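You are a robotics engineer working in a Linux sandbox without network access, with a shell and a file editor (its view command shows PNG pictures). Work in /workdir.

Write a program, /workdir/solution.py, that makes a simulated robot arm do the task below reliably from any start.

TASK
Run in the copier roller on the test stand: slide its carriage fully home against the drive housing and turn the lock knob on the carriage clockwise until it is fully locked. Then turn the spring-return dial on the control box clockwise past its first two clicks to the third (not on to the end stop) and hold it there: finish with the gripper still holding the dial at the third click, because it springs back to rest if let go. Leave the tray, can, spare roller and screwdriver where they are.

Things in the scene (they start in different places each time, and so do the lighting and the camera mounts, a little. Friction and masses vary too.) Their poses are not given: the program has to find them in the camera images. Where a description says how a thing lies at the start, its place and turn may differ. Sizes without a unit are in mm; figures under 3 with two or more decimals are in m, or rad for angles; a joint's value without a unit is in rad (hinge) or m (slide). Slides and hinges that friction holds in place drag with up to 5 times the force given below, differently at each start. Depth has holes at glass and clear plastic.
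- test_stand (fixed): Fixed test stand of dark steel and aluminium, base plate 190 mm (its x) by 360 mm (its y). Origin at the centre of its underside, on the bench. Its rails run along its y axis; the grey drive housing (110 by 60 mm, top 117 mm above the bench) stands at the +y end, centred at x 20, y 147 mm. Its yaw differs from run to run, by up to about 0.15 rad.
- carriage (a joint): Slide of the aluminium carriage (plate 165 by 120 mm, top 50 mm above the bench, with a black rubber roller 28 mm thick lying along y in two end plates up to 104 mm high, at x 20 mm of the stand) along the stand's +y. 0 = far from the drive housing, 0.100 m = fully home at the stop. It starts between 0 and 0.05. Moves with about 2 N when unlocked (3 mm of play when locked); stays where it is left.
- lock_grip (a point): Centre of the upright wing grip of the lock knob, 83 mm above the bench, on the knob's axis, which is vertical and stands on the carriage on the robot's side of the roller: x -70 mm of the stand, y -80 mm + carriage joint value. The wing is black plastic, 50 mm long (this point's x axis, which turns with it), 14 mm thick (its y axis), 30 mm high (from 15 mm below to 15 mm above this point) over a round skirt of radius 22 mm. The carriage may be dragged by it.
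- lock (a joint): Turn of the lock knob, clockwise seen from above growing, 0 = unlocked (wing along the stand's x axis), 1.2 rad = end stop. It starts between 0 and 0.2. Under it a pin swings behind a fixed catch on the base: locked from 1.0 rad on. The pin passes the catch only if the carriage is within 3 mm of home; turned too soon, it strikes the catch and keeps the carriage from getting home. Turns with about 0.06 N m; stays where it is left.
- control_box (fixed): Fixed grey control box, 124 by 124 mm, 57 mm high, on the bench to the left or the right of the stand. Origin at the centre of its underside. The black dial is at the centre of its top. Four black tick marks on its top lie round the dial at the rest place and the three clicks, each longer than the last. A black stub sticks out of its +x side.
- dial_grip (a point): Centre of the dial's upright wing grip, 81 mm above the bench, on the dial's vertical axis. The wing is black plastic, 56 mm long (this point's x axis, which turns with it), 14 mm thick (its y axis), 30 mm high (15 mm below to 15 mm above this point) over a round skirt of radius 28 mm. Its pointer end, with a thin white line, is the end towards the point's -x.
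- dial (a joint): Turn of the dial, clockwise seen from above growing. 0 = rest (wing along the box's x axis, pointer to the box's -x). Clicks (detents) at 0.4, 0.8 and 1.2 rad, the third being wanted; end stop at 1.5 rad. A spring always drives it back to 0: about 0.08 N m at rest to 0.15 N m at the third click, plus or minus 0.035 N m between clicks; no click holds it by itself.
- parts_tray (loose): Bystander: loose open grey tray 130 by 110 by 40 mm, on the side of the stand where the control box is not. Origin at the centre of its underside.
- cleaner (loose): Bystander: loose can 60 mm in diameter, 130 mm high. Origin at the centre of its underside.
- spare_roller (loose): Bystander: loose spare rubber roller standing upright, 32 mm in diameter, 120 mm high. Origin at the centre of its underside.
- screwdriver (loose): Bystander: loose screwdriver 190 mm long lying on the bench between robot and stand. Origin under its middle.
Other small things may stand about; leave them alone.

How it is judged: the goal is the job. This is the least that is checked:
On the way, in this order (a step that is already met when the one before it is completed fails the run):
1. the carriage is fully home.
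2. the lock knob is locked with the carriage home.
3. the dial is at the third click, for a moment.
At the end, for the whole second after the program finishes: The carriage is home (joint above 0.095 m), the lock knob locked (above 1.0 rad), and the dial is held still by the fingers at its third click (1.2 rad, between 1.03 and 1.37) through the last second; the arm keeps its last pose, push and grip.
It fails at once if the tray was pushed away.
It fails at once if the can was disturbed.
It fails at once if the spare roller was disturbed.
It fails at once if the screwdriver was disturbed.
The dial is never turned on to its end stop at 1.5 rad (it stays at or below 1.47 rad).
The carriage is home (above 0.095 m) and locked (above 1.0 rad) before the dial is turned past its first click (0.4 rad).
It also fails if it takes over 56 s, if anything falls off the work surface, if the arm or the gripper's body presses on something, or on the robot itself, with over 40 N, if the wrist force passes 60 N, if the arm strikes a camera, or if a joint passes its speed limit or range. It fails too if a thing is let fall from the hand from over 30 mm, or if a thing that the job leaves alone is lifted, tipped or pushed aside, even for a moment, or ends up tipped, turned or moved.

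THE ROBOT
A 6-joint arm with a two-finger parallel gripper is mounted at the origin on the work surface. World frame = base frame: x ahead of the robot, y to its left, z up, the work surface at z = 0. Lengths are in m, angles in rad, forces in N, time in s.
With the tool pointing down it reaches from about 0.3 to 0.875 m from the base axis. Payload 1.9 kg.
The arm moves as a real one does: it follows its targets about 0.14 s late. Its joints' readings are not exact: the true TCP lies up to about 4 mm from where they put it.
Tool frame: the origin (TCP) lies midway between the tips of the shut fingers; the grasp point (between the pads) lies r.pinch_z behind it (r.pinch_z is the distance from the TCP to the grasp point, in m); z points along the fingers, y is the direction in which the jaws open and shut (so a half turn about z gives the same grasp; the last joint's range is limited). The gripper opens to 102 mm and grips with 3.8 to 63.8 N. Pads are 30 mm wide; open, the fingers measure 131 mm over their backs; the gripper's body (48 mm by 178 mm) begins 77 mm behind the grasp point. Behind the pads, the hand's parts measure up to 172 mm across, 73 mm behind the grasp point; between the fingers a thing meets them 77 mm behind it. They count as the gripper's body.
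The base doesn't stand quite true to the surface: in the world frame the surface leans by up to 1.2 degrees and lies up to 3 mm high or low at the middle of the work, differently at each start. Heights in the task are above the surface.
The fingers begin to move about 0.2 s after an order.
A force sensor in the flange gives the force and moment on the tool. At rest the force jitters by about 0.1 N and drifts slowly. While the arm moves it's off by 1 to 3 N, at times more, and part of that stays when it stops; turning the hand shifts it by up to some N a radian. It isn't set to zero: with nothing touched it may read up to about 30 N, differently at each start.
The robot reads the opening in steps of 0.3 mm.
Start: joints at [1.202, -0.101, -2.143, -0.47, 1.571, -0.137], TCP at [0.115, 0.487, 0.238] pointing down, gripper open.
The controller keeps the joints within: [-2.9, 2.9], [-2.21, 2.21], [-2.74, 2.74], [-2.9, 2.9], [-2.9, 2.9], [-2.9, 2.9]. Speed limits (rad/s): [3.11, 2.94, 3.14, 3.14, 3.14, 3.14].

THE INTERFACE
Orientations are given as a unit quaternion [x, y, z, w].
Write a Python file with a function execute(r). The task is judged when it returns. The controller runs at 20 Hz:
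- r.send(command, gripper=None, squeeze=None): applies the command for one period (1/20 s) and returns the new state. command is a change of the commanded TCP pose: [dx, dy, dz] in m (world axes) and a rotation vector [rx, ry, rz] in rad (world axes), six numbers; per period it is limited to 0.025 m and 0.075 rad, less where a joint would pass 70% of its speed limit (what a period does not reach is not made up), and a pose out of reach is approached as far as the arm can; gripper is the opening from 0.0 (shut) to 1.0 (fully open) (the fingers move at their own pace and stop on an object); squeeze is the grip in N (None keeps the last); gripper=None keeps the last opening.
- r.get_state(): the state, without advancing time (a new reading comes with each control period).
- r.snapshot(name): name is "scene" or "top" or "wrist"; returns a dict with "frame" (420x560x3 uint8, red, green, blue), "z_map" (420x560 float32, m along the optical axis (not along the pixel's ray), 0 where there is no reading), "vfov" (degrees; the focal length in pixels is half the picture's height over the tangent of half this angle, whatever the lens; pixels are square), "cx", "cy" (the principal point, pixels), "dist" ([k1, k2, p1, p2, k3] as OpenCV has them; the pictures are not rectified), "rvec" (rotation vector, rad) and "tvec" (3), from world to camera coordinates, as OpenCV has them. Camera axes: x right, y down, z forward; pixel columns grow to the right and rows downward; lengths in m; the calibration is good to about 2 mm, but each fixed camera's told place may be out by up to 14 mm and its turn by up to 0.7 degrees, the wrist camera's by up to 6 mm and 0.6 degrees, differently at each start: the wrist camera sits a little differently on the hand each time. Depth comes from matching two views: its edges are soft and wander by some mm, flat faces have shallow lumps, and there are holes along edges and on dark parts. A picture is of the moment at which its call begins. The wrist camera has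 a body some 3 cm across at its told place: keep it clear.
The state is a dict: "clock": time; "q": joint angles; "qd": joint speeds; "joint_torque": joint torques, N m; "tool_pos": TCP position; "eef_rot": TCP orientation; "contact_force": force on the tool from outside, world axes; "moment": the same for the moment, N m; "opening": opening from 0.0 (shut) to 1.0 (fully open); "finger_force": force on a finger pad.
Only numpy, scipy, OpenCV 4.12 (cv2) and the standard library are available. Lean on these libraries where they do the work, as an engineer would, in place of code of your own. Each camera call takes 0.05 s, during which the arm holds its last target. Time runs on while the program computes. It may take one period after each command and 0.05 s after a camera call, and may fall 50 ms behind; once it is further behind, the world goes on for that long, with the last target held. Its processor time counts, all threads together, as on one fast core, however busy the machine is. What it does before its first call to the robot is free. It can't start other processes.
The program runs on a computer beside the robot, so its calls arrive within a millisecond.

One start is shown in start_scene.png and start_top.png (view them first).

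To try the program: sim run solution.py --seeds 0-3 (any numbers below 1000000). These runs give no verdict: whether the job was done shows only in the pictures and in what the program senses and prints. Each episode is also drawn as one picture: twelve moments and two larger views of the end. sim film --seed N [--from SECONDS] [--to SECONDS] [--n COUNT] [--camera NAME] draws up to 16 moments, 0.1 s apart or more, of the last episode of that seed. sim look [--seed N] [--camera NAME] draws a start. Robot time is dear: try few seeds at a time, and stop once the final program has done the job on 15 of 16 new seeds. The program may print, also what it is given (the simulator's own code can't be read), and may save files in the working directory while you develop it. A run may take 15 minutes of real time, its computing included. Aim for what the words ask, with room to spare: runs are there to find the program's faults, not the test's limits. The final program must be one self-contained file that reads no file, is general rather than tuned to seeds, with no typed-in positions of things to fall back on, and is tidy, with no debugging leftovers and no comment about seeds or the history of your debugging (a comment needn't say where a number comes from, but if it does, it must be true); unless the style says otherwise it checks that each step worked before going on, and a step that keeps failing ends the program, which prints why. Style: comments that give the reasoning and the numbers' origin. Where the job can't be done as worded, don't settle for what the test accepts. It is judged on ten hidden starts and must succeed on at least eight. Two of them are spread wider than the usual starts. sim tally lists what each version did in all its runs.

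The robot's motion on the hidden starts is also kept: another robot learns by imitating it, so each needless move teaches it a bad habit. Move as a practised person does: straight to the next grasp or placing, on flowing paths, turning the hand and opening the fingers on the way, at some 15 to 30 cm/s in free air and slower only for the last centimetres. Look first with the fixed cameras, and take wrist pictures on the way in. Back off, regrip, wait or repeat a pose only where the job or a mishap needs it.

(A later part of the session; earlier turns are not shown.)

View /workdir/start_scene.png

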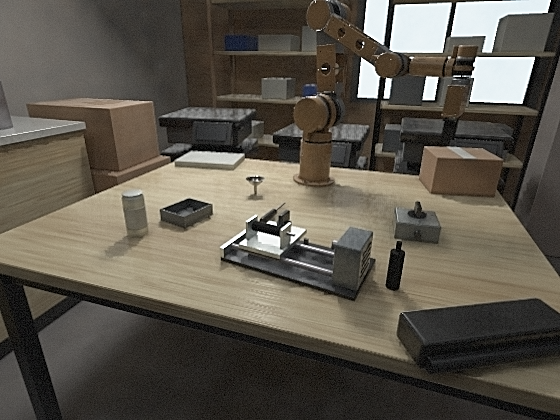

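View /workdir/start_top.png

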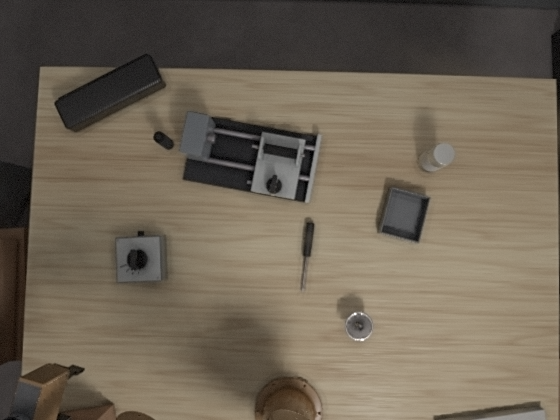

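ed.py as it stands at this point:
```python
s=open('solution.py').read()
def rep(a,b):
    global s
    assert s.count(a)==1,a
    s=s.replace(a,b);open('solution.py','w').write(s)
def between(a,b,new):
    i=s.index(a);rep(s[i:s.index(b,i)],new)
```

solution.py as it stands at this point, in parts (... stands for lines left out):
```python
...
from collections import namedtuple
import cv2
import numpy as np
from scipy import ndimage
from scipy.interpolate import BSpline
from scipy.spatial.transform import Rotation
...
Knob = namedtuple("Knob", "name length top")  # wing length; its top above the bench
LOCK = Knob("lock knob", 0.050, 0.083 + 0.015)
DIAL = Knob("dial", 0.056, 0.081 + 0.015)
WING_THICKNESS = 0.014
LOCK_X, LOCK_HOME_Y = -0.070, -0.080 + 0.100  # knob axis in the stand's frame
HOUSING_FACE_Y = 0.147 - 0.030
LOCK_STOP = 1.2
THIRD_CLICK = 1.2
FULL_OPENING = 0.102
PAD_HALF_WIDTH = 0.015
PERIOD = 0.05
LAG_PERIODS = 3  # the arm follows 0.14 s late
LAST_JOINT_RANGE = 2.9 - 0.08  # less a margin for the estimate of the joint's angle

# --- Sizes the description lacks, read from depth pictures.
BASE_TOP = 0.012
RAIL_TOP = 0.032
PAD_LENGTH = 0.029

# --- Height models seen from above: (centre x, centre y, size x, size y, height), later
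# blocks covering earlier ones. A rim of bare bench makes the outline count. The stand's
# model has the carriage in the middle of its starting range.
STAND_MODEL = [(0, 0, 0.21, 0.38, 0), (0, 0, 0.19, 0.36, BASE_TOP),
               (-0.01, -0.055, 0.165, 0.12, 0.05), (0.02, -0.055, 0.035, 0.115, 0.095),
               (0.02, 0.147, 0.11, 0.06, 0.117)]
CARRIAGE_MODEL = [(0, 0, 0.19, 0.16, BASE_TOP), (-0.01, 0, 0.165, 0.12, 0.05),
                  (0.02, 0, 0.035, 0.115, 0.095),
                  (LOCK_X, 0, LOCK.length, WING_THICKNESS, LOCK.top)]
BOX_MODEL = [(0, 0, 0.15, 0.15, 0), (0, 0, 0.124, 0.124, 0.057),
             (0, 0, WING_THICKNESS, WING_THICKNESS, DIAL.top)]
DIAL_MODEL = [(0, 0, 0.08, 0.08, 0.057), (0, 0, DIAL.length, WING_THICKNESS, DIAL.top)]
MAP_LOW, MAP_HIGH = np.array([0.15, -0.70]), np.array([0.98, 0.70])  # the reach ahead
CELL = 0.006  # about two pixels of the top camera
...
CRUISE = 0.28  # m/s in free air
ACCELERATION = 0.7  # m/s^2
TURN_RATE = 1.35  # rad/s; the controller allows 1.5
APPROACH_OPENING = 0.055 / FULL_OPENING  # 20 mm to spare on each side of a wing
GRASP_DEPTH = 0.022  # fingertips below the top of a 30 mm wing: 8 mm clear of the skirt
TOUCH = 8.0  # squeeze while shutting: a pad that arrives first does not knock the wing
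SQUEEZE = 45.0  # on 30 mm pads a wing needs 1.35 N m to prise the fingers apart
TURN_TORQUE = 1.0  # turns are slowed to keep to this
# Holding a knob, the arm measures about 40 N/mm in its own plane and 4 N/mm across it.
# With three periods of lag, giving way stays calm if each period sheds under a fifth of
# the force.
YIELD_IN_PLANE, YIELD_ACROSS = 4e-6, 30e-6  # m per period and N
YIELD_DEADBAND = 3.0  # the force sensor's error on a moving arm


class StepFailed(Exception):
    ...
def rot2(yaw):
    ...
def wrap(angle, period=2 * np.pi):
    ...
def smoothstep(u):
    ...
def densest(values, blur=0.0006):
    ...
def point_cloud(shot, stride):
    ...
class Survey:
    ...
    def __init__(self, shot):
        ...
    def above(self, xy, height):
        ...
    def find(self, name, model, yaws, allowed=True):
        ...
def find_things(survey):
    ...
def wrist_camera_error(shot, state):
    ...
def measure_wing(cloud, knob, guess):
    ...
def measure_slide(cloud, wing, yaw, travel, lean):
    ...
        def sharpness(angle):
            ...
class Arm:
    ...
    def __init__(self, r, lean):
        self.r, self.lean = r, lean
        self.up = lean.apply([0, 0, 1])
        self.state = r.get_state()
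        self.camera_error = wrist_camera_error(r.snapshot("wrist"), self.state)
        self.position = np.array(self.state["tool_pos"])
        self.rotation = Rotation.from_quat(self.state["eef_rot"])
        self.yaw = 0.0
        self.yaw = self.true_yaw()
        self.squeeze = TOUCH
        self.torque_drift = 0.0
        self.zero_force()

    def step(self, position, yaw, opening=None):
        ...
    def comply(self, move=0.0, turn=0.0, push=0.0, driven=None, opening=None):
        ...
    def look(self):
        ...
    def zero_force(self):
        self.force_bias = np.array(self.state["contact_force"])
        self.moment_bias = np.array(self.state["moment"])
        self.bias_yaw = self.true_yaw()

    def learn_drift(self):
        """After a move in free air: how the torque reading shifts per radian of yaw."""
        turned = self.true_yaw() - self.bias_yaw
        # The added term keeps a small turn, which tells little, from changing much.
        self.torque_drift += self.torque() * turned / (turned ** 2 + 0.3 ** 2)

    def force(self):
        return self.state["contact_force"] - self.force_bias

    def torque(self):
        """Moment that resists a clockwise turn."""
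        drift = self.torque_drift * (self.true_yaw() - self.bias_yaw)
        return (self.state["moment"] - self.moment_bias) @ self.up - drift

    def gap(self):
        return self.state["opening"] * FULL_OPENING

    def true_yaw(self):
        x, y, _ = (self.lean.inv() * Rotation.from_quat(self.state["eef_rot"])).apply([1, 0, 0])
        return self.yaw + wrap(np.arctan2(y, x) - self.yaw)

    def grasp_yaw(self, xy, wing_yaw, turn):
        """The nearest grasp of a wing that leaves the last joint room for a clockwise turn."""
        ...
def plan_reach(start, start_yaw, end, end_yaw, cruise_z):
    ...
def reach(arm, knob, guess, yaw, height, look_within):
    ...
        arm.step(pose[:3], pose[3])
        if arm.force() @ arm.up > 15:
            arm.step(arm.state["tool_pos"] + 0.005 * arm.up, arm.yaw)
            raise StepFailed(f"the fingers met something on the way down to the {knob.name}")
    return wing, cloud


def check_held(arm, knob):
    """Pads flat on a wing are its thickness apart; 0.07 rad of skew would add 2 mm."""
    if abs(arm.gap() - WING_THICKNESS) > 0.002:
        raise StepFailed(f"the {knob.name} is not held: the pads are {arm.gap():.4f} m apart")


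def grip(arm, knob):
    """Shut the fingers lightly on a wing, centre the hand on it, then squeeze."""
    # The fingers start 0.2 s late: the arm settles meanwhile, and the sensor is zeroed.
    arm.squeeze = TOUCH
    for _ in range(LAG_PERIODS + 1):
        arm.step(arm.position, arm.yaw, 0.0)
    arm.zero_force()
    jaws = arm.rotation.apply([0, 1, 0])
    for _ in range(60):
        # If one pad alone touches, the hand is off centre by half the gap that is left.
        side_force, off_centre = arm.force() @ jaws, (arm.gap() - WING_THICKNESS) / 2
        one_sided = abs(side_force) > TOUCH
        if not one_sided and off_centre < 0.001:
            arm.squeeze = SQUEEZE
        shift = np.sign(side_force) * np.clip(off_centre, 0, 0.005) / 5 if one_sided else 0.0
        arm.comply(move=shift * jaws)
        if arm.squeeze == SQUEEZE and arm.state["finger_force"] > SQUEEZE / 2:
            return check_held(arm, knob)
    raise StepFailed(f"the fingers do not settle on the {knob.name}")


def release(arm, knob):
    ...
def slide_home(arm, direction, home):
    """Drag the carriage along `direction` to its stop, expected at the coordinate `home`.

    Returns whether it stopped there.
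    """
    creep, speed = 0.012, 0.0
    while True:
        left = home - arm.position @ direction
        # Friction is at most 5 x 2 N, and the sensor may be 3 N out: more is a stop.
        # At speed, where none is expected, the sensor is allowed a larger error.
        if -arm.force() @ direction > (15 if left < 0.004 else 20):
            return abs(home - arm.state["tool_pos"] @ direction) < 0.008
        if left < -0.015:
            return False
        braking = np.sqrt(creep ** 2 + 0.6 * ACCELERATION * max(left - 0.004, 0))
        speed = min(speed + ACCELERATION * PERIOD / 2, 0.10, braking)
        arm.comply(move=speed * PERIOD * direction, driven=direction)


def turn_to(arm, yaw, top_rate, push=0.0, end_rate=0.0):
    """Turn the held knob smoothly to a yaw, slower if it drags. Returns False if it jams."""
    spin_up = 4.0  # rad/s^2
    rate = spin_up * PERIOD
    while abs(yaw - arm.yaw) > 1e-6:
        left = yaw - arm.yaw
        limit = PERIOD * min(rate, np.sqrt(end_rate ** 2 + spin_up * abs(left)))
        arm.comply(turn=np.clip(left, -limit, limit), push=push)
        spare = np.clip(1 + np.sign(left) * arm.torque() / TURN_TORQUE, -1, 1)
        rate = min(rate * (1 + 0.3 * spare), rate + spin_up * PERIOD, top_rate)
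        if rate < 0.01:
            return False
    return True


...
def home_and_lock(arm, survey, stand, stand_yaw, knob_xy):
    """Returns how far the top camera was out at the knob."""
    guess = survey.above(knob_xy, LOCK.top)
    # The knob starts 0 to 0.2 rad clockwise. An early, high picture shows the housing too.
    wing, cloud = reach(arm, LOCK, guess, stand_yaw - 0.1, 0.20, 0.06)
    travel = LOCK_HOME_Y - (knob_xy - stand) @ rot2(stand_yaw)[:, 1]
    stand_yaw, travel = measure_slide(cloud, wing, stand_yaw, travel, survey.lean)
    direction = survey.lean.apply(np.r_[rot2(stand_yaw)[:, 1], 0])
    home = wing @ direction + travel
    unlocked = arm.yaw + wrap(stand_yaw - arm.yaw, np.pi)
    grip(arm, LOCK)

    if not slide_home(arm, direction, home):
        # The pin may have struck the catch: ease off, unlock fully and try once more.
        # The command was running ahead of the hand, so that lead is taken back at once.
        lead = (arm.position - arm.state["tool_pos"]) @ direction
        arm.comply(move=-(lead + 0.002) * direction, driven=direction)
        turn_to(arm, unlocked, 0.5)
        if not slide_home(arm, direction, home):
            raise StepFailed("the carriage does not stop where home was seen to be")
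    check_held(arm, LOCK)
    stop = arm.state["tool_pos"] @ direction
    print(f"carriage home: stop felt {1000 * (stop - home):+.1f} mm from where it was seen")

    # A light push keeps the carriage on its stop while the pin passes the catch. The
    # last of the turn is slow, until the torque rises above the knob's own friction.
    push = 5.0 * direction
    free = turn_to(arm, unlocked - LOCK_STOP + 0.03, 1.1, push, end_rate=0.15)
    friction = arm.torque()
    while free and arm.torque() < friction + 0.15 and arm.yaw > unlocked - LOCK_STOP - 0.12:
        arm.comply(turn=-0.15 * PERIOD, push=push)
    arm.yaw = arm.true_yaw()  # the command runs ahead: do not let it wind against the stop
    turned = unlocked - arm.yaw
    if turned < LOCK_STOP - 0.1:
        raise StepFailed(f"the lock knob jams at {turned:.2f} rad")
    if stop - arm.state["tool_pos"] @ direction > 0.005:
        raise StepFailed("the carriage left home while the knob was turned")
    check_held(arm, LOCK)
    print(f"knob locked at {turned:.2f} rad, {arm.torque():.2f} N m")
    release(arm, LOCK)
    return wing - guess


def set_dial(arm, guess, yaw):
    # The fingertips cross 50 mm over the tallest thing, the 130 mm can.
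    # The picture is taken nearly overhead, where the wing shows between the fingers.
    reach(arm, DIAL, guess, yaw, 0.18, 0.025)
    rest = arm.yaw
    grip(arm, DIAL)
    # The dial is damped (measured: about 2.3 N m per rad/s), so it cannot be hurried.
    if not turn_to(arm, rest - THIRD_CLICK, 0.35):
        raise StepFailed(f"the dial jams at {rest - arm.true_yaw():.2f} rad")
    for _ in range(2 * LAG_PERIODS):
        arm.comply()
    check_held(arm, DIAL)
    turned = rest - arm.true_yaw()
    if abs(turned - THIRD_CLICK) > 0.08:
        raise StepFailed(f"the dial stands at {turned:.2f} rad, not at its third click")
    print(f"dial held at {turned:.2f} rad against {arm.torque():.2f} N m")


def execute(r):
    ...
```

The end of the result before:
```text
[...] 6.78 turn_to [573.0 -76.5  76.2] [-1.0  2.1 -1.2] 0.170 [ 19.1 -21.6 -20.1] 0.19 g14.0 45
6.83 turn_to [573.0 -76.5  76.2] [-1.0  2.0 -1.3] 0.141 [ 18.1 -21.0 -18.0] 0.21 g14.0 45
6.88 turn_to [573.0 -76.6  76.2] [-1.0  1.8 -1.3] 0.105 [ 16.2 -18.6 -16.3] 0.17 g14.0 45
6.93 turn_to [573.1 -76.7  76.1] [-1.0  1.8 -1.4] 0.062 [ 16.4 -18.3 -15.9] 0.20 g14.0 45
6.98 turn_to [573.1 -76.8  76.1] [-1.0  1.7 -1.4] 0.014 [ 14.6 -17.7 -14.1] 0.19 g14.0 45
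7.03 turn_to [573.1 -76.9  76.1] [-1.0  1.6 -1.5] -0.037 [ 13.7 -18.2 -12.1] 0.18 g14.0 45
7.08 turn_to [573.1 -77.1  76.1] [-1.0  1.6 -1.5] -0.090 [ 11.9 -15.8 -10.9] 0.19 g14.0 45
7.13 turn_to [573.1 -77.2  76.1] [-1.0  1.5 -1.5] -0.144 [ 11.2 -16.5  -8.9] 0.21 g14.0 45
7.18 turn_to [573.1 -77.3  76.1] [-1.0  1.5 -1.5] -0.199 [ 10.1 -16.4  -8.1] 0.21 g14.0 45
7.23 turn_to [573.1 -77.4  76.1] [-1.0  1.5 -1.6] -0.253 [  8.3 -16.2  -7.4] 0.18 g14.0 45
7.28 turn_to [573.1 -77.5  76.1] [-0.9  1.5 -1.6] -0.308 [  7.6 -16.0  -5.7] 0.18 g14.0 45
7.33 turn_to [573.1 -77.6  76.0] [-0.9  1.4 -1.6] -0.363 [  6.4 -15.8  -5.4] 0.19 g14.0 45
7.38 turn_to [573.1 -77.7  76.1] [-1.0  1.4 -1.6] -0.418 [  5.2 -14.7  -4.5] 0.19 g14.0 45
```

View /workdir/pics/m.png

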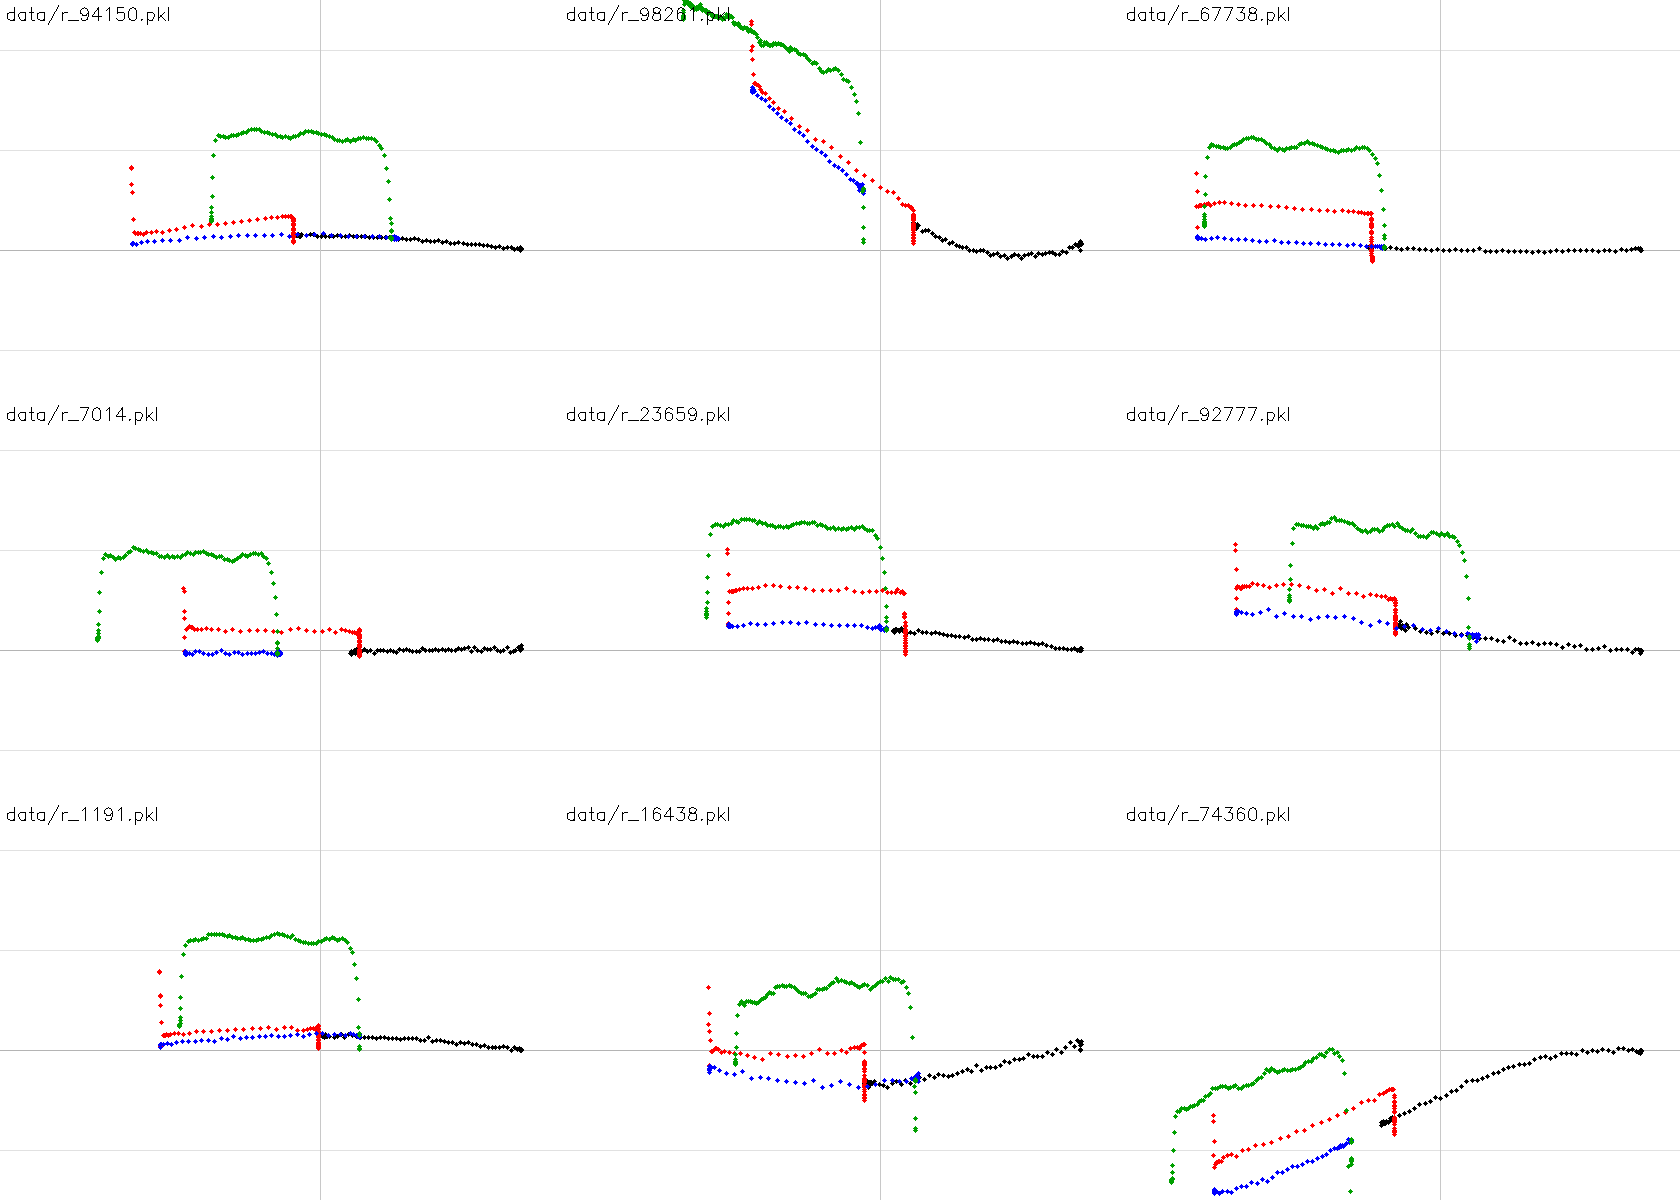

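```bash
cd /workdir; python3 - <<'E'
from ed import *
rep("RAIL_TOP = 0.032","RAIL_TOP = 0.034")
rep("TURN_TORQUE = 1.0  # turns are slowed to keep to this\n","")
rep("        self.torque_drift = 0.0\n","")
between("        self.bias_yaw = self.true_yaw()\n","\n    def force(","")
between('        """Moment that resists','\n    def gap(','''        """Moment that resists a clockwise turn.

        Its zero was seen to shift by up to 1.3 N m per radian of yaw, so only its change
        over a short turn can be trusted.
        """
        return self.state["moment"] @ self.up
''')
rep('''        self.moment_bias = np.array(self.state["moment"])\n''','')
rep('''    def true_yaw(self):''','''    def holds_wing(self):
        """Pads flat on a wing are its thickness apart; 0.07 rad of skew would add 2 mm."""
        return abs(self.gap() - WING_THICKNESS) < 0.002

    def true_yaw(self):''')
between('''def check_held''','''        raise StepFailed(f"the {knob.name} is not held''','''def check_held(arm, knob):
    if not arm.holds_wing():
''')
between("def turn_to(","\n\n# ------",'''def turn_to(arm, knob, yaw, top_rate, push=0.0, end_rate=0.0):
    """Turn the held knob smoothly to a yaw. One that jams prises the fingers apart."""
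    spin_up, rate = 4.0, 0.0  # rad/s^2, rad/s
    while abs(yaw - arm.yaw) > 1e-6:
        left = yaw - arm.yaw
        rate = min(rate + spin_up * PERIOD, top_rate, np.sqrt(end_rate ** 2 + spin_up * abs(left)))
        arm.comply(turn=np.clip(left, -rate * PERIOD, rate * PERIOD), push=push)
        check_held(arm, knob)
''')
rep('''            return abs(home - arm.state''','''            # The command runs ahead of the hand: take that lead back before it all presses.
            lead = (arm.position - arm.state["tool_pos"]) @ direction
            arm.comply(move=(0.001 - lead) * direction, driven=direction)
            return abs(home - arm.state''')
between("        # The command was running ahead","        if not slide_home(arm, direction, home):\n            raise",'''        arm.comply(move=-0.003 * direction, driven=direction)
        turn_to(arm, LOCK, unlocked, 0.5)
''')
between("    # last of the turn is slow","        arm.comply(turn=-0.15",'''    # last of the turn is slow, until the end stop adds to the knob's own friction.
    push = 6.0 * direction
    turn_to(arm, LOCK, unlocked - LOCK_STOP + 0.03, 1.0, push, end_rate=0.15)
    running = arm.torque()
    while arm.torque() < running + 0.25 and arm.yaw > unlocked - LOCK_STOP - 0.12:
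''')
rep('''    print(f"knob locked at {turned:.2f} rad, {arm.torque():.2f} N m")''','''    print(f"knob locked at {turned:.2f} rad")''')
between("    if not turn_to(arm, rest","    for _ in range(2 * LAG","    turn_to(arm, DIAL, rest - THIRD_CLICK, 0.35)\n")
rep(" rad against {arm.torque():.2f} N m"," rad")
rep("            return check_held(arm, knob)\n","            check_held(arm, knob)\n            return\n")
E
cat solution.py tail.py > dbg.py
sim run dbg.py --seeds 200-207 > a.log; grep -v -e drawn -e data/ -e printed a.log | sed 's/peaks.*limit)//'; python3 ev.py a.log
```

View /workdir/pics/ev.png

```text
seed 200: stopped at 3.03 s: the program stopped with an error, or used up its computing time (3.03 s, 0.17 s of it while the program computed)
  : {'wrist_N': 0.9, 'joint_speed': 0.22}
    Traceback (most recent call last):
      File "/workdir/dbg.py", line 557, in execute
        s=Spy(r);_execute(s)
                 ~~~~~~~~^^^
      File "/workdir/dbg.py", line 540, in execute
        survey_error = home_and_lock(arm, survey, stand, stand_yaw, knob_xy)
      File "/workdir/dbg.py", line 481, in home_and_lock
        wing, cloud = reach(arm, LOCK, guess, stand_yaw - 0.1, 0.20, 0.06)
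                      ~~~~~^^^^^^^^^^^^^^^^^^^^^^^^^^^^^^^^^^^^^^^^^^^^^^^
      File "/workdir/dbg.py", line 397, in reach
        arm.learn_drift()
        ^^^^^^^^^^^^^^^
    AttributeError: 'Arm' object has no attribute 'learn_drift'
seed 201: stopped at 2.59 s: the program stopped with an error, or used up its computing time (2.59 s, 0.09 s of it while the program computed)
  : {'wrist_N': 0.83, 'joint_speed': 0.22}
    Traceback (most recent call last):
      File "/workdir/dbg.py", line 557, in execute
        s=Spy(r);_execute(s)
                 ~~~~~~~~^^^
      File "/workdir/dbg.py", line 540, in execute
        survey_error = home_and_lock(arm, survey, stand, stand_yaw, knob_xy)
      File "/workdir/dbg.py", line 481, in home_and_lock
        wing, cloud = reach(arm, LOCK, guess, stand_yaw - 0.1, 0.20, 0.06)
                      ~~~~~^^^^^^^^^^^^^^^^^^^^^^^^^^^^^^^^^^^^^^^^^^^^^^^
      File "/workdir/dbg.py", line 397, in reach
        arm.learn_drift()
        ^^^^^^^^^^^^^^^
    AttributeError: 'Arm' object has no attribute 'learn_drift'
seed 202: stopped at 2.82 s: the program stopped with an error, or used up its computing time (2.82 s, 0.07 s of it while the program computed)
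  : {'wrist_N': 0.75, 'joint_speed': 0.22}
    Traceback (most recent call last):
      File "/workdir/dbg.py", line 557, in execute
        s=Spy(r);_execute(s)
                 ~~~~~~~~^^^
      File "/workdir/dbg.py", line 540, in execute
        survey_error = home_and_lock(arm, survey, stand, stand_yaw, knob_xy)
      File "/workdir/dbg.py", line 481, in home_and_lock
        wing, cloud = reach(arm, LOCK, guess, stand_yaw - 0.1, 0.20, 0.06)
                      ~~~~~^^^^^^^^^^^^^^^^^^^^^^^^^^^^^^^^^^^^^^^^^^^^^^^
      File "/workdir/dbg.py", line 397, in reach
        arm.learn_drift()
        ^^^^^^^^^^^^^^^
    AttributeError: 'Arm' object has no attribute 'learn_drift'
seed 203: stopped at 3.02 s: the program stopped with an error, or used up its computing time (3.02 s, 0.12 s of it while the program computed)
  : {'wrist_N': 0.77, 'joint_speed': 0.24}
    Traceback (most recent call last):
      File "/workdir/dbg.py", line 557, in execute
        s=Spy(r);_execute(s)
                 ~~~~~~~~^^^
      File "/workdir/dbg.py", line 540, in execute
        survey_error = home_and_lock(arm, survey, stand, stand_yaw, knob_xy)
      File "/workdir/dbg.py", line 481, in home_and_lock
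        wing, cloud = reach(arm, LOCK, guess, stand_yaw - 0.1, 0.20, 0.06)
                      ~~~~~^^^^^^^^^^^^^^^^^^^^^^^^^^^^^^^^^^^^^^^^^^^^^^^
      File "/workdir/dbg.py", line 397, in reach
        arm.learn_drift()
        ^^^^^^^^^^^^^^^
    AttributeError: 'Arm' object has no attribute 'learn_drift'
seed 204: stopped at 2.98 s: the program stopped with an error, or used up its computing time (2.98 s, 0.12 s of it while the program computed)
  : {'wrist_N': 0.77, 'joint_speed': 0.23}
    Traceback (most recent call last):
      File "/workdir/dbg.py", line 557, in execute
        s=Spy(r);_execute(s)
                 ~~~~~~~~^^^
      File "/workdir/dbg.py", line 540, in execute
        survey_error = home_and_lock(arm, survey, stand, stand_yaw, knob_xy)
      File "/workdir/dbg.py", line 481, in home_and_lock
        wing, cloud = reach(arm, LOCK, guess, stand_yaw - 0.1, 0.20, 0.06)
                      ~~~~~^^^^^^^^^^^^^^^^^^^^^^^^^^^^^^^^^^^^^^^^^^^^^^^
      File "/workdir/dbg.py", line 397, in reach
        arm.learn_drift()
        ^^^^^^^^^^^^^^^
    AttributeError: 'Arm' object has no attribute 'learn_drift'
seed 205: stopped at 3.08 s: the program stopped with an error, or used up its computing time (3.08 s, 0.13 s of it while the program computed)
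  : {'wrist_N': 0.78, 'joint_speed': 0.22}
    Traceback (most recent call last):
      File "/workdir/dbg.py", line 557, in execute
        s=Spy(r);_execute(s)
                 ~~~~~~~~^^^
      File "/workdir/dbg.py", line 540, in execute
        survey_error = home_and_lock(arm, survey, stand, stand_yaw, knob_xy)
      File "/workdir/dbg.py", line 481, in home_and_lock
        wing, cloud = reach(arm, LOCK, guess, stand_yaw - 0.1, 0.20, 0.06)
                      ~~~~~^^^^^^^^^^^^^^^^^^^^^^^^^^^^^^^^^^^^^^^^^^^^^^^
      File "/workdir/dbg.py", line 397, in reach
        arm.learn_drift()
        ^^^^^^^^^^^^^^^
    AttributeError: 'Arm' object has no attribute 'learn_drift'
seed 206: stopped at 2.75 s: the program stopped with an error, or used up its computing time (2.75 s, 0.15 s of it while the program computed)
  : {'wrist_N': 0.81, 'joint_speed': 0.23}
    Traceback (most recent call last):
      File "/workdir/dbg.py", line 557, in execute
        s=Spy(r);_execute(s)
                 ~~~~~~~~^^^
      File "/workdir/dbg.py", line 540, in execute
        survey_error = home_and_lock(arm, survey, stand, stand_yaw, knob_xy)
      File "/workdir/dbg.py", line 481, in home_and_lock
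        wing, cloud = reach(arm, LOCK, guess, stand_yaw - 0.1, 0.20, 0.06)
                      ~~~~~^^^^^^^^^^^^^^^^^^^^^^^^^^^^^^^^^^^^^^^^^^^^^^^
      File "/workdir/dbg.py", line 397, in reach
        arm.learn_drift()
        ^^^^^^^^^^^^^^^
    AttributeError: 'Arm' object has no attribute 'learn_drift'
seed 207: stopped at 2.96 s: the program stopped with an error, or used up its computing time (2.96 s, 0.16 s of it while the program computed)
  : {'wrist_N': 0.85, 'joint_speed': 0.21}
    Traceback (most recent call last):
      File "/workdir/dbg.py", line 557, in execute
        s=Spy(r);_execute(s)
                 ~~~~~~~~^^^
      File "/workdir/dbg.py", line 540, in execute
        survey_error = home_and_lock(arm, survey, stand, stand_yaw, knob_xy)
      File "/workdir/dbg.py", line 481, in home_and_lock
        wing, cloud = reach(arm, LOCK, guess, stand_yaw - 0.1, 0.20, 0.06)
                      ~~~~~^^^^^^^^^^^^^^^^^^^^^^^^^^^^^^^^^^^^^^^^^^^^^^^
      File "/workdir/dbg.py", line 397, in reach
        arm.learn_drift()
        ^^^^^^^^^^^^^^^
    AttributeError: 'Arm' object has no attribute 'learn_drift'
8 run
Traceback (most recent call last):
  File "/workdir/ev.py", line 19, in <module>
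    cv2.imwrite('pics/ev.png',np.vstack([np.hstack(ims[i:i+2]) for i in range(0,len(ims),2)]))
                              ~~~~~~~~~^^^^^^^^^^^^^^^^^^^^^^^^^^^^^^^^^^^^^^^^^^^^^^^^^^^^^^
ValueError: need at least one array to concatenate
```

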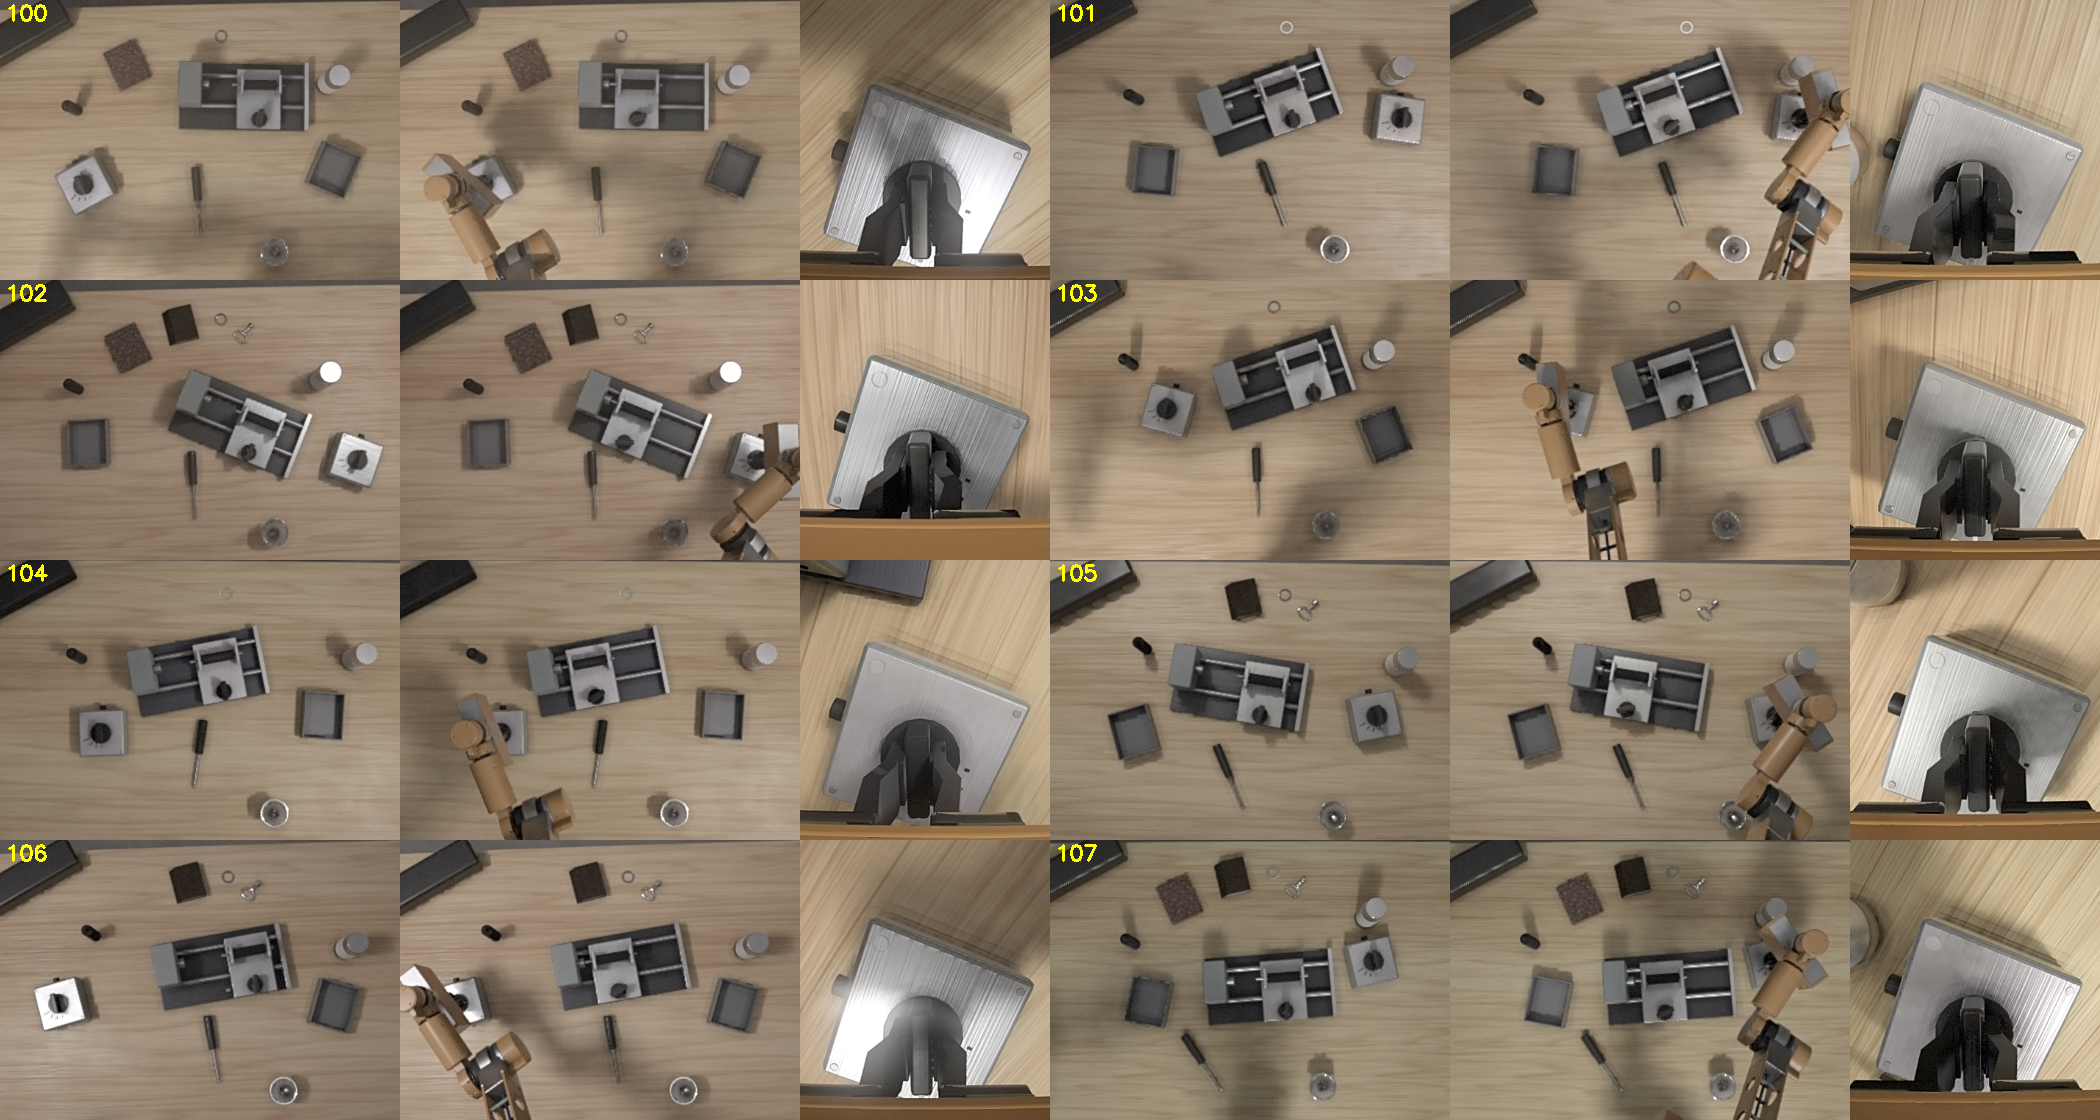

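```bash
cd /workdir; python3 - <<'E'
from ed import *
rep("    arm.learn_drift()\n","")
between("    def holds_wing","    def true_yaw","")
rep("    if not arm.holds_wing():\n",'''    """Pads flat on a wing are its thickness apart; 0.07 rad of skew would add 2 mm."""
    if abs(arm.gap() - WING_THICKNESS) > 0.002:
''')
rep("        self.yaw = 0.0\n","        self.yaw = 0.0  # true_yaw() counts whole turns from the commanded yaw\n")
E
sed -n '/^class Arm/,$p' solution.py; cat solution.py tail.py > dbg.py
sed 's/^    grip(arm, LOCK)/    grip(arm, LOCK); turn_to(arm, LOCK, unlocked-1.1, 1.0)/' dbg.py > stress.py; sim run stress.py --seeds 101 | tee a.log; python3 ev.py a.log
```

```text
class Arm:
    """Keeps the commanded pose: a position, and a yaw about the bench's normal."""

    def __init__(self, r, lean):
        self.r, self.lean = r, lean
        self.up = lean.apply([0, 0, 1])
        self.state = r.get_state()
        self.camera_error = wrist_camera_error(r.snapshot("wrist"), self.state)
        self.position = np.array(self.state["tool_pos"])
        self.rotation = Rotation.from_quat(self.state["eef_rot"])
        self.yaw = 0.0  # true_yaw() counts whole turns from the commanded yaw
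        self.yaw = self.true_yaw()
        self.squeeze = TOUCH
        self.zero_force()

    def step(self, position, yaw, opening=None):
        """Command a pose for one period, staying inside the controller's step limits."""
        goal = self.lean * Rotation.from_euler("xz", [np.pi, yaw])
        move, turn = position - self.position, (goal * self.rotation.inv()).as_rotvec()
        move *= 0.024 / max(np.linalg.norm(move), 0.024)
        turn *= 0.074 / max(np.linalg.norm(turn), 0.074)
        self.state = self.r.send(np.r_[move, turn], opening, self.squeeze)
        self.position = self.position + move
        self.rotation = Rotation.from_rotvec(turn) * self.rotation
        self.yaw = yaw

    def comply(self, move=0.0, turn=0.0, push=0.0, driven=None, opening=None):
        """One period of motion, giving way to any force beyond the wanted push.

        Along the unit vector `driven` the hand does not give way.
        """
        load = self.force() + push
        if driven is not None:
            load -= driven * (load @ driven)
        size = max(np.linalg.norm(load), YIELD_DEADBAND)
        load *= 1 - YIELD_DEADBAND / size
        across = np.r_[rot2(self.state["q"][0])[:, 1], 0]
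        give = YIELD_IN_PLANE * load + (YIELD_ACROSS - YIELD_IN_PLANE) * (load @ across) * across
        self.step(self.position + move + give, self.yaw + turn, opening)

    def look(self):
        """The wrist camera's points, corrected for how it sits on the hand."""
        hand = Rotation.from_quat(self.state["eef_rot"])
        return point_cloud(self.r.snapshot("wrist"), 2) - hand.apply(self.camera_error)

    def zero_force(self):
        self.force_bias = np.array(self.state["contact_force"])

    def force(self):
        return self.state["contact_force"] - self.force_bias

    def torque(self):
        """Moment that resists a clockwise turn.

        Its zero was seen to shift by up to 1.3 N m per radian of yaw, so only its change
        over a short turn can be trusted.
        """
        return self.state["moment"] @ self.up

    def gap(self):
        return self.state["opening"] * FULL_OPENING

    def true_yaw(self):
        x, y, _ = (self.lean.inv() * Rotation.from_quat(self.state["eef_rot"])).apply([1, 0, 0])
        return self.yaw + wrap(np.arctan2(y, x) - self.yaw)

    def grasp_yaw(self, xy, wing_yaw, turn):
        """The nearest grasp of a wing that leaves the last joint room for a clockwise turn."""
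        # With the hand pointing down, that joint is the arm's bearing minus the hand's yaw.
        swing = np.arctan2(xy[1], xy[0]) - np.arctan2(self.position[1], self.position[0])
        changes = wrap(wing_yaw - self.yaw, np.pi) + np.pi * np.arange(-2, 3)
        joint = self.state["q"][5] + swing - changes
        fits = (joint > -LAST_JOINT_RANGE) & (joint + turn < LAST_JOINT_RANGE)
        return self.yaw + min(changes[fits], key=abs)


def plan_reach(start, start_yaw, end, end_yaw, cruise_z):
    """Poses (x, y, z, yaw), one per period, of a flowing path: up, across and down."""
    across = np.r_[(end - start)[:2], 0]
    corner = across * min(0.08 / np.linalg.norm(across), 0.4)
    over_start, over_end = np.r_[start[:2], cruise_z], np.r_[end[:2], cruise_z]
    straight = np.array([0, 0, GRASP_DEPTH])  # no sideways motion beside a wing
    rising = start[2] < cruise_z - 2 * GRASP_DEPTH
    controls = [start, start + straight, over_start, over_start + corner] if rising else [start]
    controls += [over_end - corner, over_end, end + straight, end]
    knots = np.r_[0, 0, 0, np.linspace(0, 1, len(controls) - 2), 1, 1, 1]
    path = BSpline(knots, controls, 3)(np.linspace(0, 1, 400))
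    steps = np.linalg.norm(np.diff(path, axis=0), axis=1)
    along = np.r_[0, np.cumsum(steps)]

    # The hand turns evenly, with soft ends, from clear of one wing to well above the next.
    begin, finish = (GRASP_DEPTH + 0.005) * rising, along[-1] - 0.08
    middle = along[1:] - steps / 2
    rate = smoothstep((middle - begin) / 0.06) * smoothstep((finish - middle) / 0.06)
    rate *= (end_yaw - start_yaw) / (rate @ steps)
    poses = np.c_[path, start_yaw + np.r_[0, np.cumsum(rate * steps)]]

    # Braking is gentler than starting, which slows the last centimetres.
    speed = np.minimum.reduce([np.sqrt(2 * ACCELERATION * middle),
                               np.sqrt(0.6 * ACCELERATION * (along[-1] - middle)),
                               TURN_RATE / np.maximum(abs(rate), TURN_RATE / CRUISE)])
    times = np.r_[0, np.cumsum(steps / speed)]
    ticks = np.linspace(0, times[-1], int(np.ceil(times[-1] / PERIOD)) + 1)[1:]
    return np.column_stack([np.interp(ticks, times, column) for column in poses.T])


def reach(arm, knob, guess, yaw, height, look_within):
    """Bring the open fingers round a wing, correcting the path from a wrist picture.

    The hand crosses at `height` and looks once it is within `look_within` of the
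    knob's axis. Returns the centre of the wing's top and the picture's points.
    """
    xy = guess[:2]
    yaw = arm.grasp_yaw(xy, yaw, max(LOCK_STOP, THIRD_CLICK))
    poses = plan_reach(arm.position, arm.yaw, guess - GRASP_DEPTH * arm.up, yaw,
                       guess[2] - knob.top + height)
    last_clear = np.flatnonzero(poses[:, 2] > guess[2] + 0.03)[-1]

    # A picture that does not show the whole wing is taken again a little further on;
    # the hand goes no lower than last_clear without a good one.
    seen, next_look = None, 0
    for tick in range(last_clear + 15):
        index = min(tick, last_clear)
        arm.step(poses[index, :3], poses[index, 3], APPROACH_OPENING)
        if tick >= next_look and np.linalg.norm(arm.state["tool_pos"][:2] - xy) < look_within:
            cloud = arm.look()
            seen, next_look = measure_wing(cloud, knob, guess), tick + 4
            if seen:
                break
    if not seen:
        raise StepFailed(f"the wrist camera does not show the wing of the {knob.name}")

    # The correction is blended in by the time the fingertips are level with the wing's
    # top. After a late picture or for a large turn the rest of the path is slowed.
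    wing, wing_yaw = seen
    turn = wrap(wing_yaw - yaw, np.pi)
    rest = poses[index:]
    periods = max(len(rest), 14 + 3 * abs(turn) / (TURN_RATE * PERIOD))
    rest = ndimage.zoom(rest, (periods / len(rest), 1), order=1, mode="nearest")
    blend = smoothstep(np.arange(len(rest)) / np.count_nonzero(rest[:, 2] > guess[2] + 0.003))
    rest = rest + np.outer(blend, np.r_[wing - guess, turn])
    arm.zero_force()
    for pose in rest[1:]:
        arm.step(pose[:3], pose[3])
        if arm.force() @ arm.up > 15:
            arm.step(arm.state["tool_pos"] + 0.005 * arm.up, arm.yaw)
            raise StepFailed(f"the fingers met something on the way down to the {knob.name}")
    return wing, cloud


def check_held(arm, knob):
    """Pads flat on a wing are its thickness apart; 0.07 rad of skew would add 2 mm."""
    if abs(arm.gap() - WING_THICKNESS) > 0.002:
        raise StepFailed(f"the {knob.name} is not held: the pads are {arm.gap():.4f} m apart")


def grip(arm, knob):
    """Shut the fingers lightly on a wing, centre the hand on it, then squeeze."""
    # The fingers start 0.2 s late: the arm settles meanwhile, and the sensor is zeroed.
    arm.squeeze = TOUCH
    for _ in range(LAG_PERIODS + 1):
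        arm.step(arm.position, arm.yaw, 0.0)
    arm.zero_force()
    jaws = arm.rotation.apply([0, 1, 0])
    for _ in range(60):
        # If one pad alone touches, the hand is off centre by half the gap that is left.
        side_force, off_centre = arm.force() @ jaws, (arm.gap() - WING_THICKNESS) / 2
        one_sided = abs(side_force) > TOUCH
        if not one_sided and off_centre < 0.001:
            arm.squeeze = SQUEEZE
        shift = np.sign(side_force) * np.clip(off_centre, 0, 0.005) / 5 if one_sided else 0.0
        arm.comply(move=shift * jaws)
        if arm.squeeze == SQUEEZE and arm.state["finger_force"] > SQUEEZE / 2:
            check_held(arm, knob)
            return
    raise StepFailed(f"the fingers do not settle on the {knob.name}")


def release(arm, knob):
    """Open the fingers until they are 5 mm clear of the wing; they finish on the way up."""
    for _ in range(30):
        arm.comply(opening=APPROACH_OPENING)
        if arm.gap() > WING_THICKNESS + 0.010:
            return
    raise StepFailed(f"the fingers do not let go of the {knob.name}")


def slide_home(arm, direction, home):
    """Drag the carriage along `direction` to its stop, expected at the coordinate `home`.

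    Returns whether it stopped there.
    """
    creep, speed = 0.012, 0.0
    while True:
        left = home - arm.position @ direction
        # Friction is at most 5 x 2 N, and the sensor may be 3 N out: more is a stop.
        # At speed, where none is expected, the sensor is allowed a larger error.
        if -arm.force() @ direction > (15 if left < 0.004 else 20):
            # The command runs ahead of the hand: take that lead back before it all presses.
            lead = (arm.position - arm.state["tool_pos"]) @ direction
            arm.comply(move=(0.001 - lead) * direction, driven=direction)
            return abs(home - arm.state["tool_pos"] @ direction) < 0.008
        if left < -0.015:
            return False
        braking = np.sqrt(creep ** 2 + 0.6 * ACCELERATION * max(left - 0.004, 0))
        speed = min(speed + ACCELERATION * PERIOD / 2, 0.10, braking)
        arm.comply(move=speed * PERIOD * direction, driven=direction)


def turn_to(arm, knob, yaw, top_rate, push=0.0, end_rate=0.0):
    """Turn the held knob smoothly to a yaw. One that jams prises the fingers apart."""
    spin_up, rate = 4.0, 0.0  # rad/s^2, rad/s
    while abs(yaw - arm.yaw) > 1e-6:
        left = yaw - arm.yaw
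        rate = min(rate + spin_up * PERIOD, top_rate, np.sqrt(end_rate ** 2 + spin_up * abs(left)))
        arm.comply(turn=np.clip(left, -rate * PERIOD, rate * PERIOD), push=push)
        check_held(arm, knob)


# ---------------------------------------------------------------- the job

def home_and_lock(arm, survey, stand, stand_yaw, knob_xy):
    """Returns how far the top camera was out at the knob."""
    guess = survey.above(knob_xy, LOCK.top)
    # The knob starts 0 to 0.2 rad clockwise. An early, high picture shows the housing too.
    wing, cloud = reach(arm, LOCK, guess, stand_yaw - 0.1, 0.20, 0.06)
    travel = LOCK_HOME_Y - (knob_xy - stand) @ rot2(stand_yaw)[:, 1]
    stand_yaw, travel = measure_slide(cloud, wing, stand_yaw, travel, survey.lean)
    direction = survey.lean.apply(np.r_[rot2(stand_yaw)[:, 1], 0])
    home = wing @ direction + travel
    unlocked = arm.yaw + wrap(stand_yaw - arm.yaw, np.pi)
    grip(arm, LOCK)

    if not slide_home(arm, direction, home):
        # The pin may have struck the catch: ease off, unlock fully and try once more.
        arm.comply(move=-0.003 * direction, driven=direction)
        turn_to(arm, LOCK, unlocked, 0.5)
        if not slide_home(arm, direction, home):
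            raise StepFailed("the carriage does not stop where home was seen to be")
    check_held(arm, LOCK)
    stop = arm.state["tool_pos"] @ direction
    print(f"carriage home: stop felt {1000 * (stop - home):+.1f} mm from where it was seen")

    # A light push keeps the carriage on its stop while the pin passes the catch. The
    # last of the turn is slow, until the end stop adds to the knob's own friction.
    push = 6.0 * direction
    turn_to(arm, LOCK, unlocked - LOCK_STOP + 0.03, 1.0, push, end_rate=0.15)
    running = arm.torque()
    while arm.torque() < running + 0.25 and arm.yaw > unlocked - LOCK_STOP - 0.12:
        arm.comply(turn=-0.15 * PERIOD, push=push)
    arm.yaw = arm.true_yaw()  # the command runs ahead: do not let it wind against the stop
    turned = unlocked - arm.yaw
    if turned < LOCK_STOP - 0.1:
        raise StepFailed(f"the lock knob jams at {turned:.2f} rad")
    if stop - arm.state["tool_pos"] @ direction > 0.005:
        raise StepFailed("the carriage left home while the knob was turned")
    check_held(arm, LOCK)
    print(f"knob locked at {turned:.2f} rad")
    release(arm, LOCK)
    return wing - guess


def set_dial(arm, guess, yaw):
    # The fingertips cross 50 mm over the tallest thing, the 130 mm can.
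    # The picture is taken nearly overhead, where the wing shows between the fingers.
    reach(arm, DIAL, guess, yaw, 0.18, 0.025)
    rest = arm.yaw
    grip(arm, DIAL)
    # The dial is damped (measured: about 2.3 N m per rad/s), so it cannot be hurried.
    turn_to(arm, DIAL, rest - THIRD_CLICK, 0.35)
    for _ in range(2 * LAG_PERIODS):
        arm.comply()
    check_held(arm, DIAL)
    turned = rest - arm.true_yaw()
    if abs(turned - THIRD_CLICK) > 0.08:
        raise StepFailed(f"the dial stands at {turned:.2f} rad, not at its third click")
    print(f"dial held at {turned:.2f} rad")


def execute(r):
    try:
        survey = Survey(r.snapshot("top"))
        stand, stand_yaw, knob_xy, dial_xy, dial_yaw = find_things(survey)
        arm = Arm(r, survey.lean)
        survey_error = home_and_lock(arm, survey, stand, stand_yaw, knob_xy)
        set_dial(arm, survey.above(dial_xy, DIAL.top) + survey_error, dial_yaw)
    except StepFailed as failure:
        print(f"stopped: {failure}")
seed 101: stopped at 6.42 s: the force at the wrist passed 60 N (6.42 s, 0.14 s of it while the program computed)
  peaks (forces smoothed over 0.04 s; joint_speed as a share of its limit): {'wrist_N': 61.4, 'joint_speed': 0.32}
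seed 101 drawn, picture: /workdir/pics/film_42_101.png
1 run
Traceback (most recent call last):
  File "/workdir/ev.py", line 19, in <module>
    cv2.imwrite('pics/ev.png',np.vstack([np.hstack(ims[i:i+2]) for i in range(0,len(ims),2)]))
                              ~~~~~~~~~^^^^^^^^^^^^^^^^^^^^^^^^^^^^^^^^^^^^^^^^^^^^^^^^^^^^^^
ValueError: need at least one array to concatenate
```

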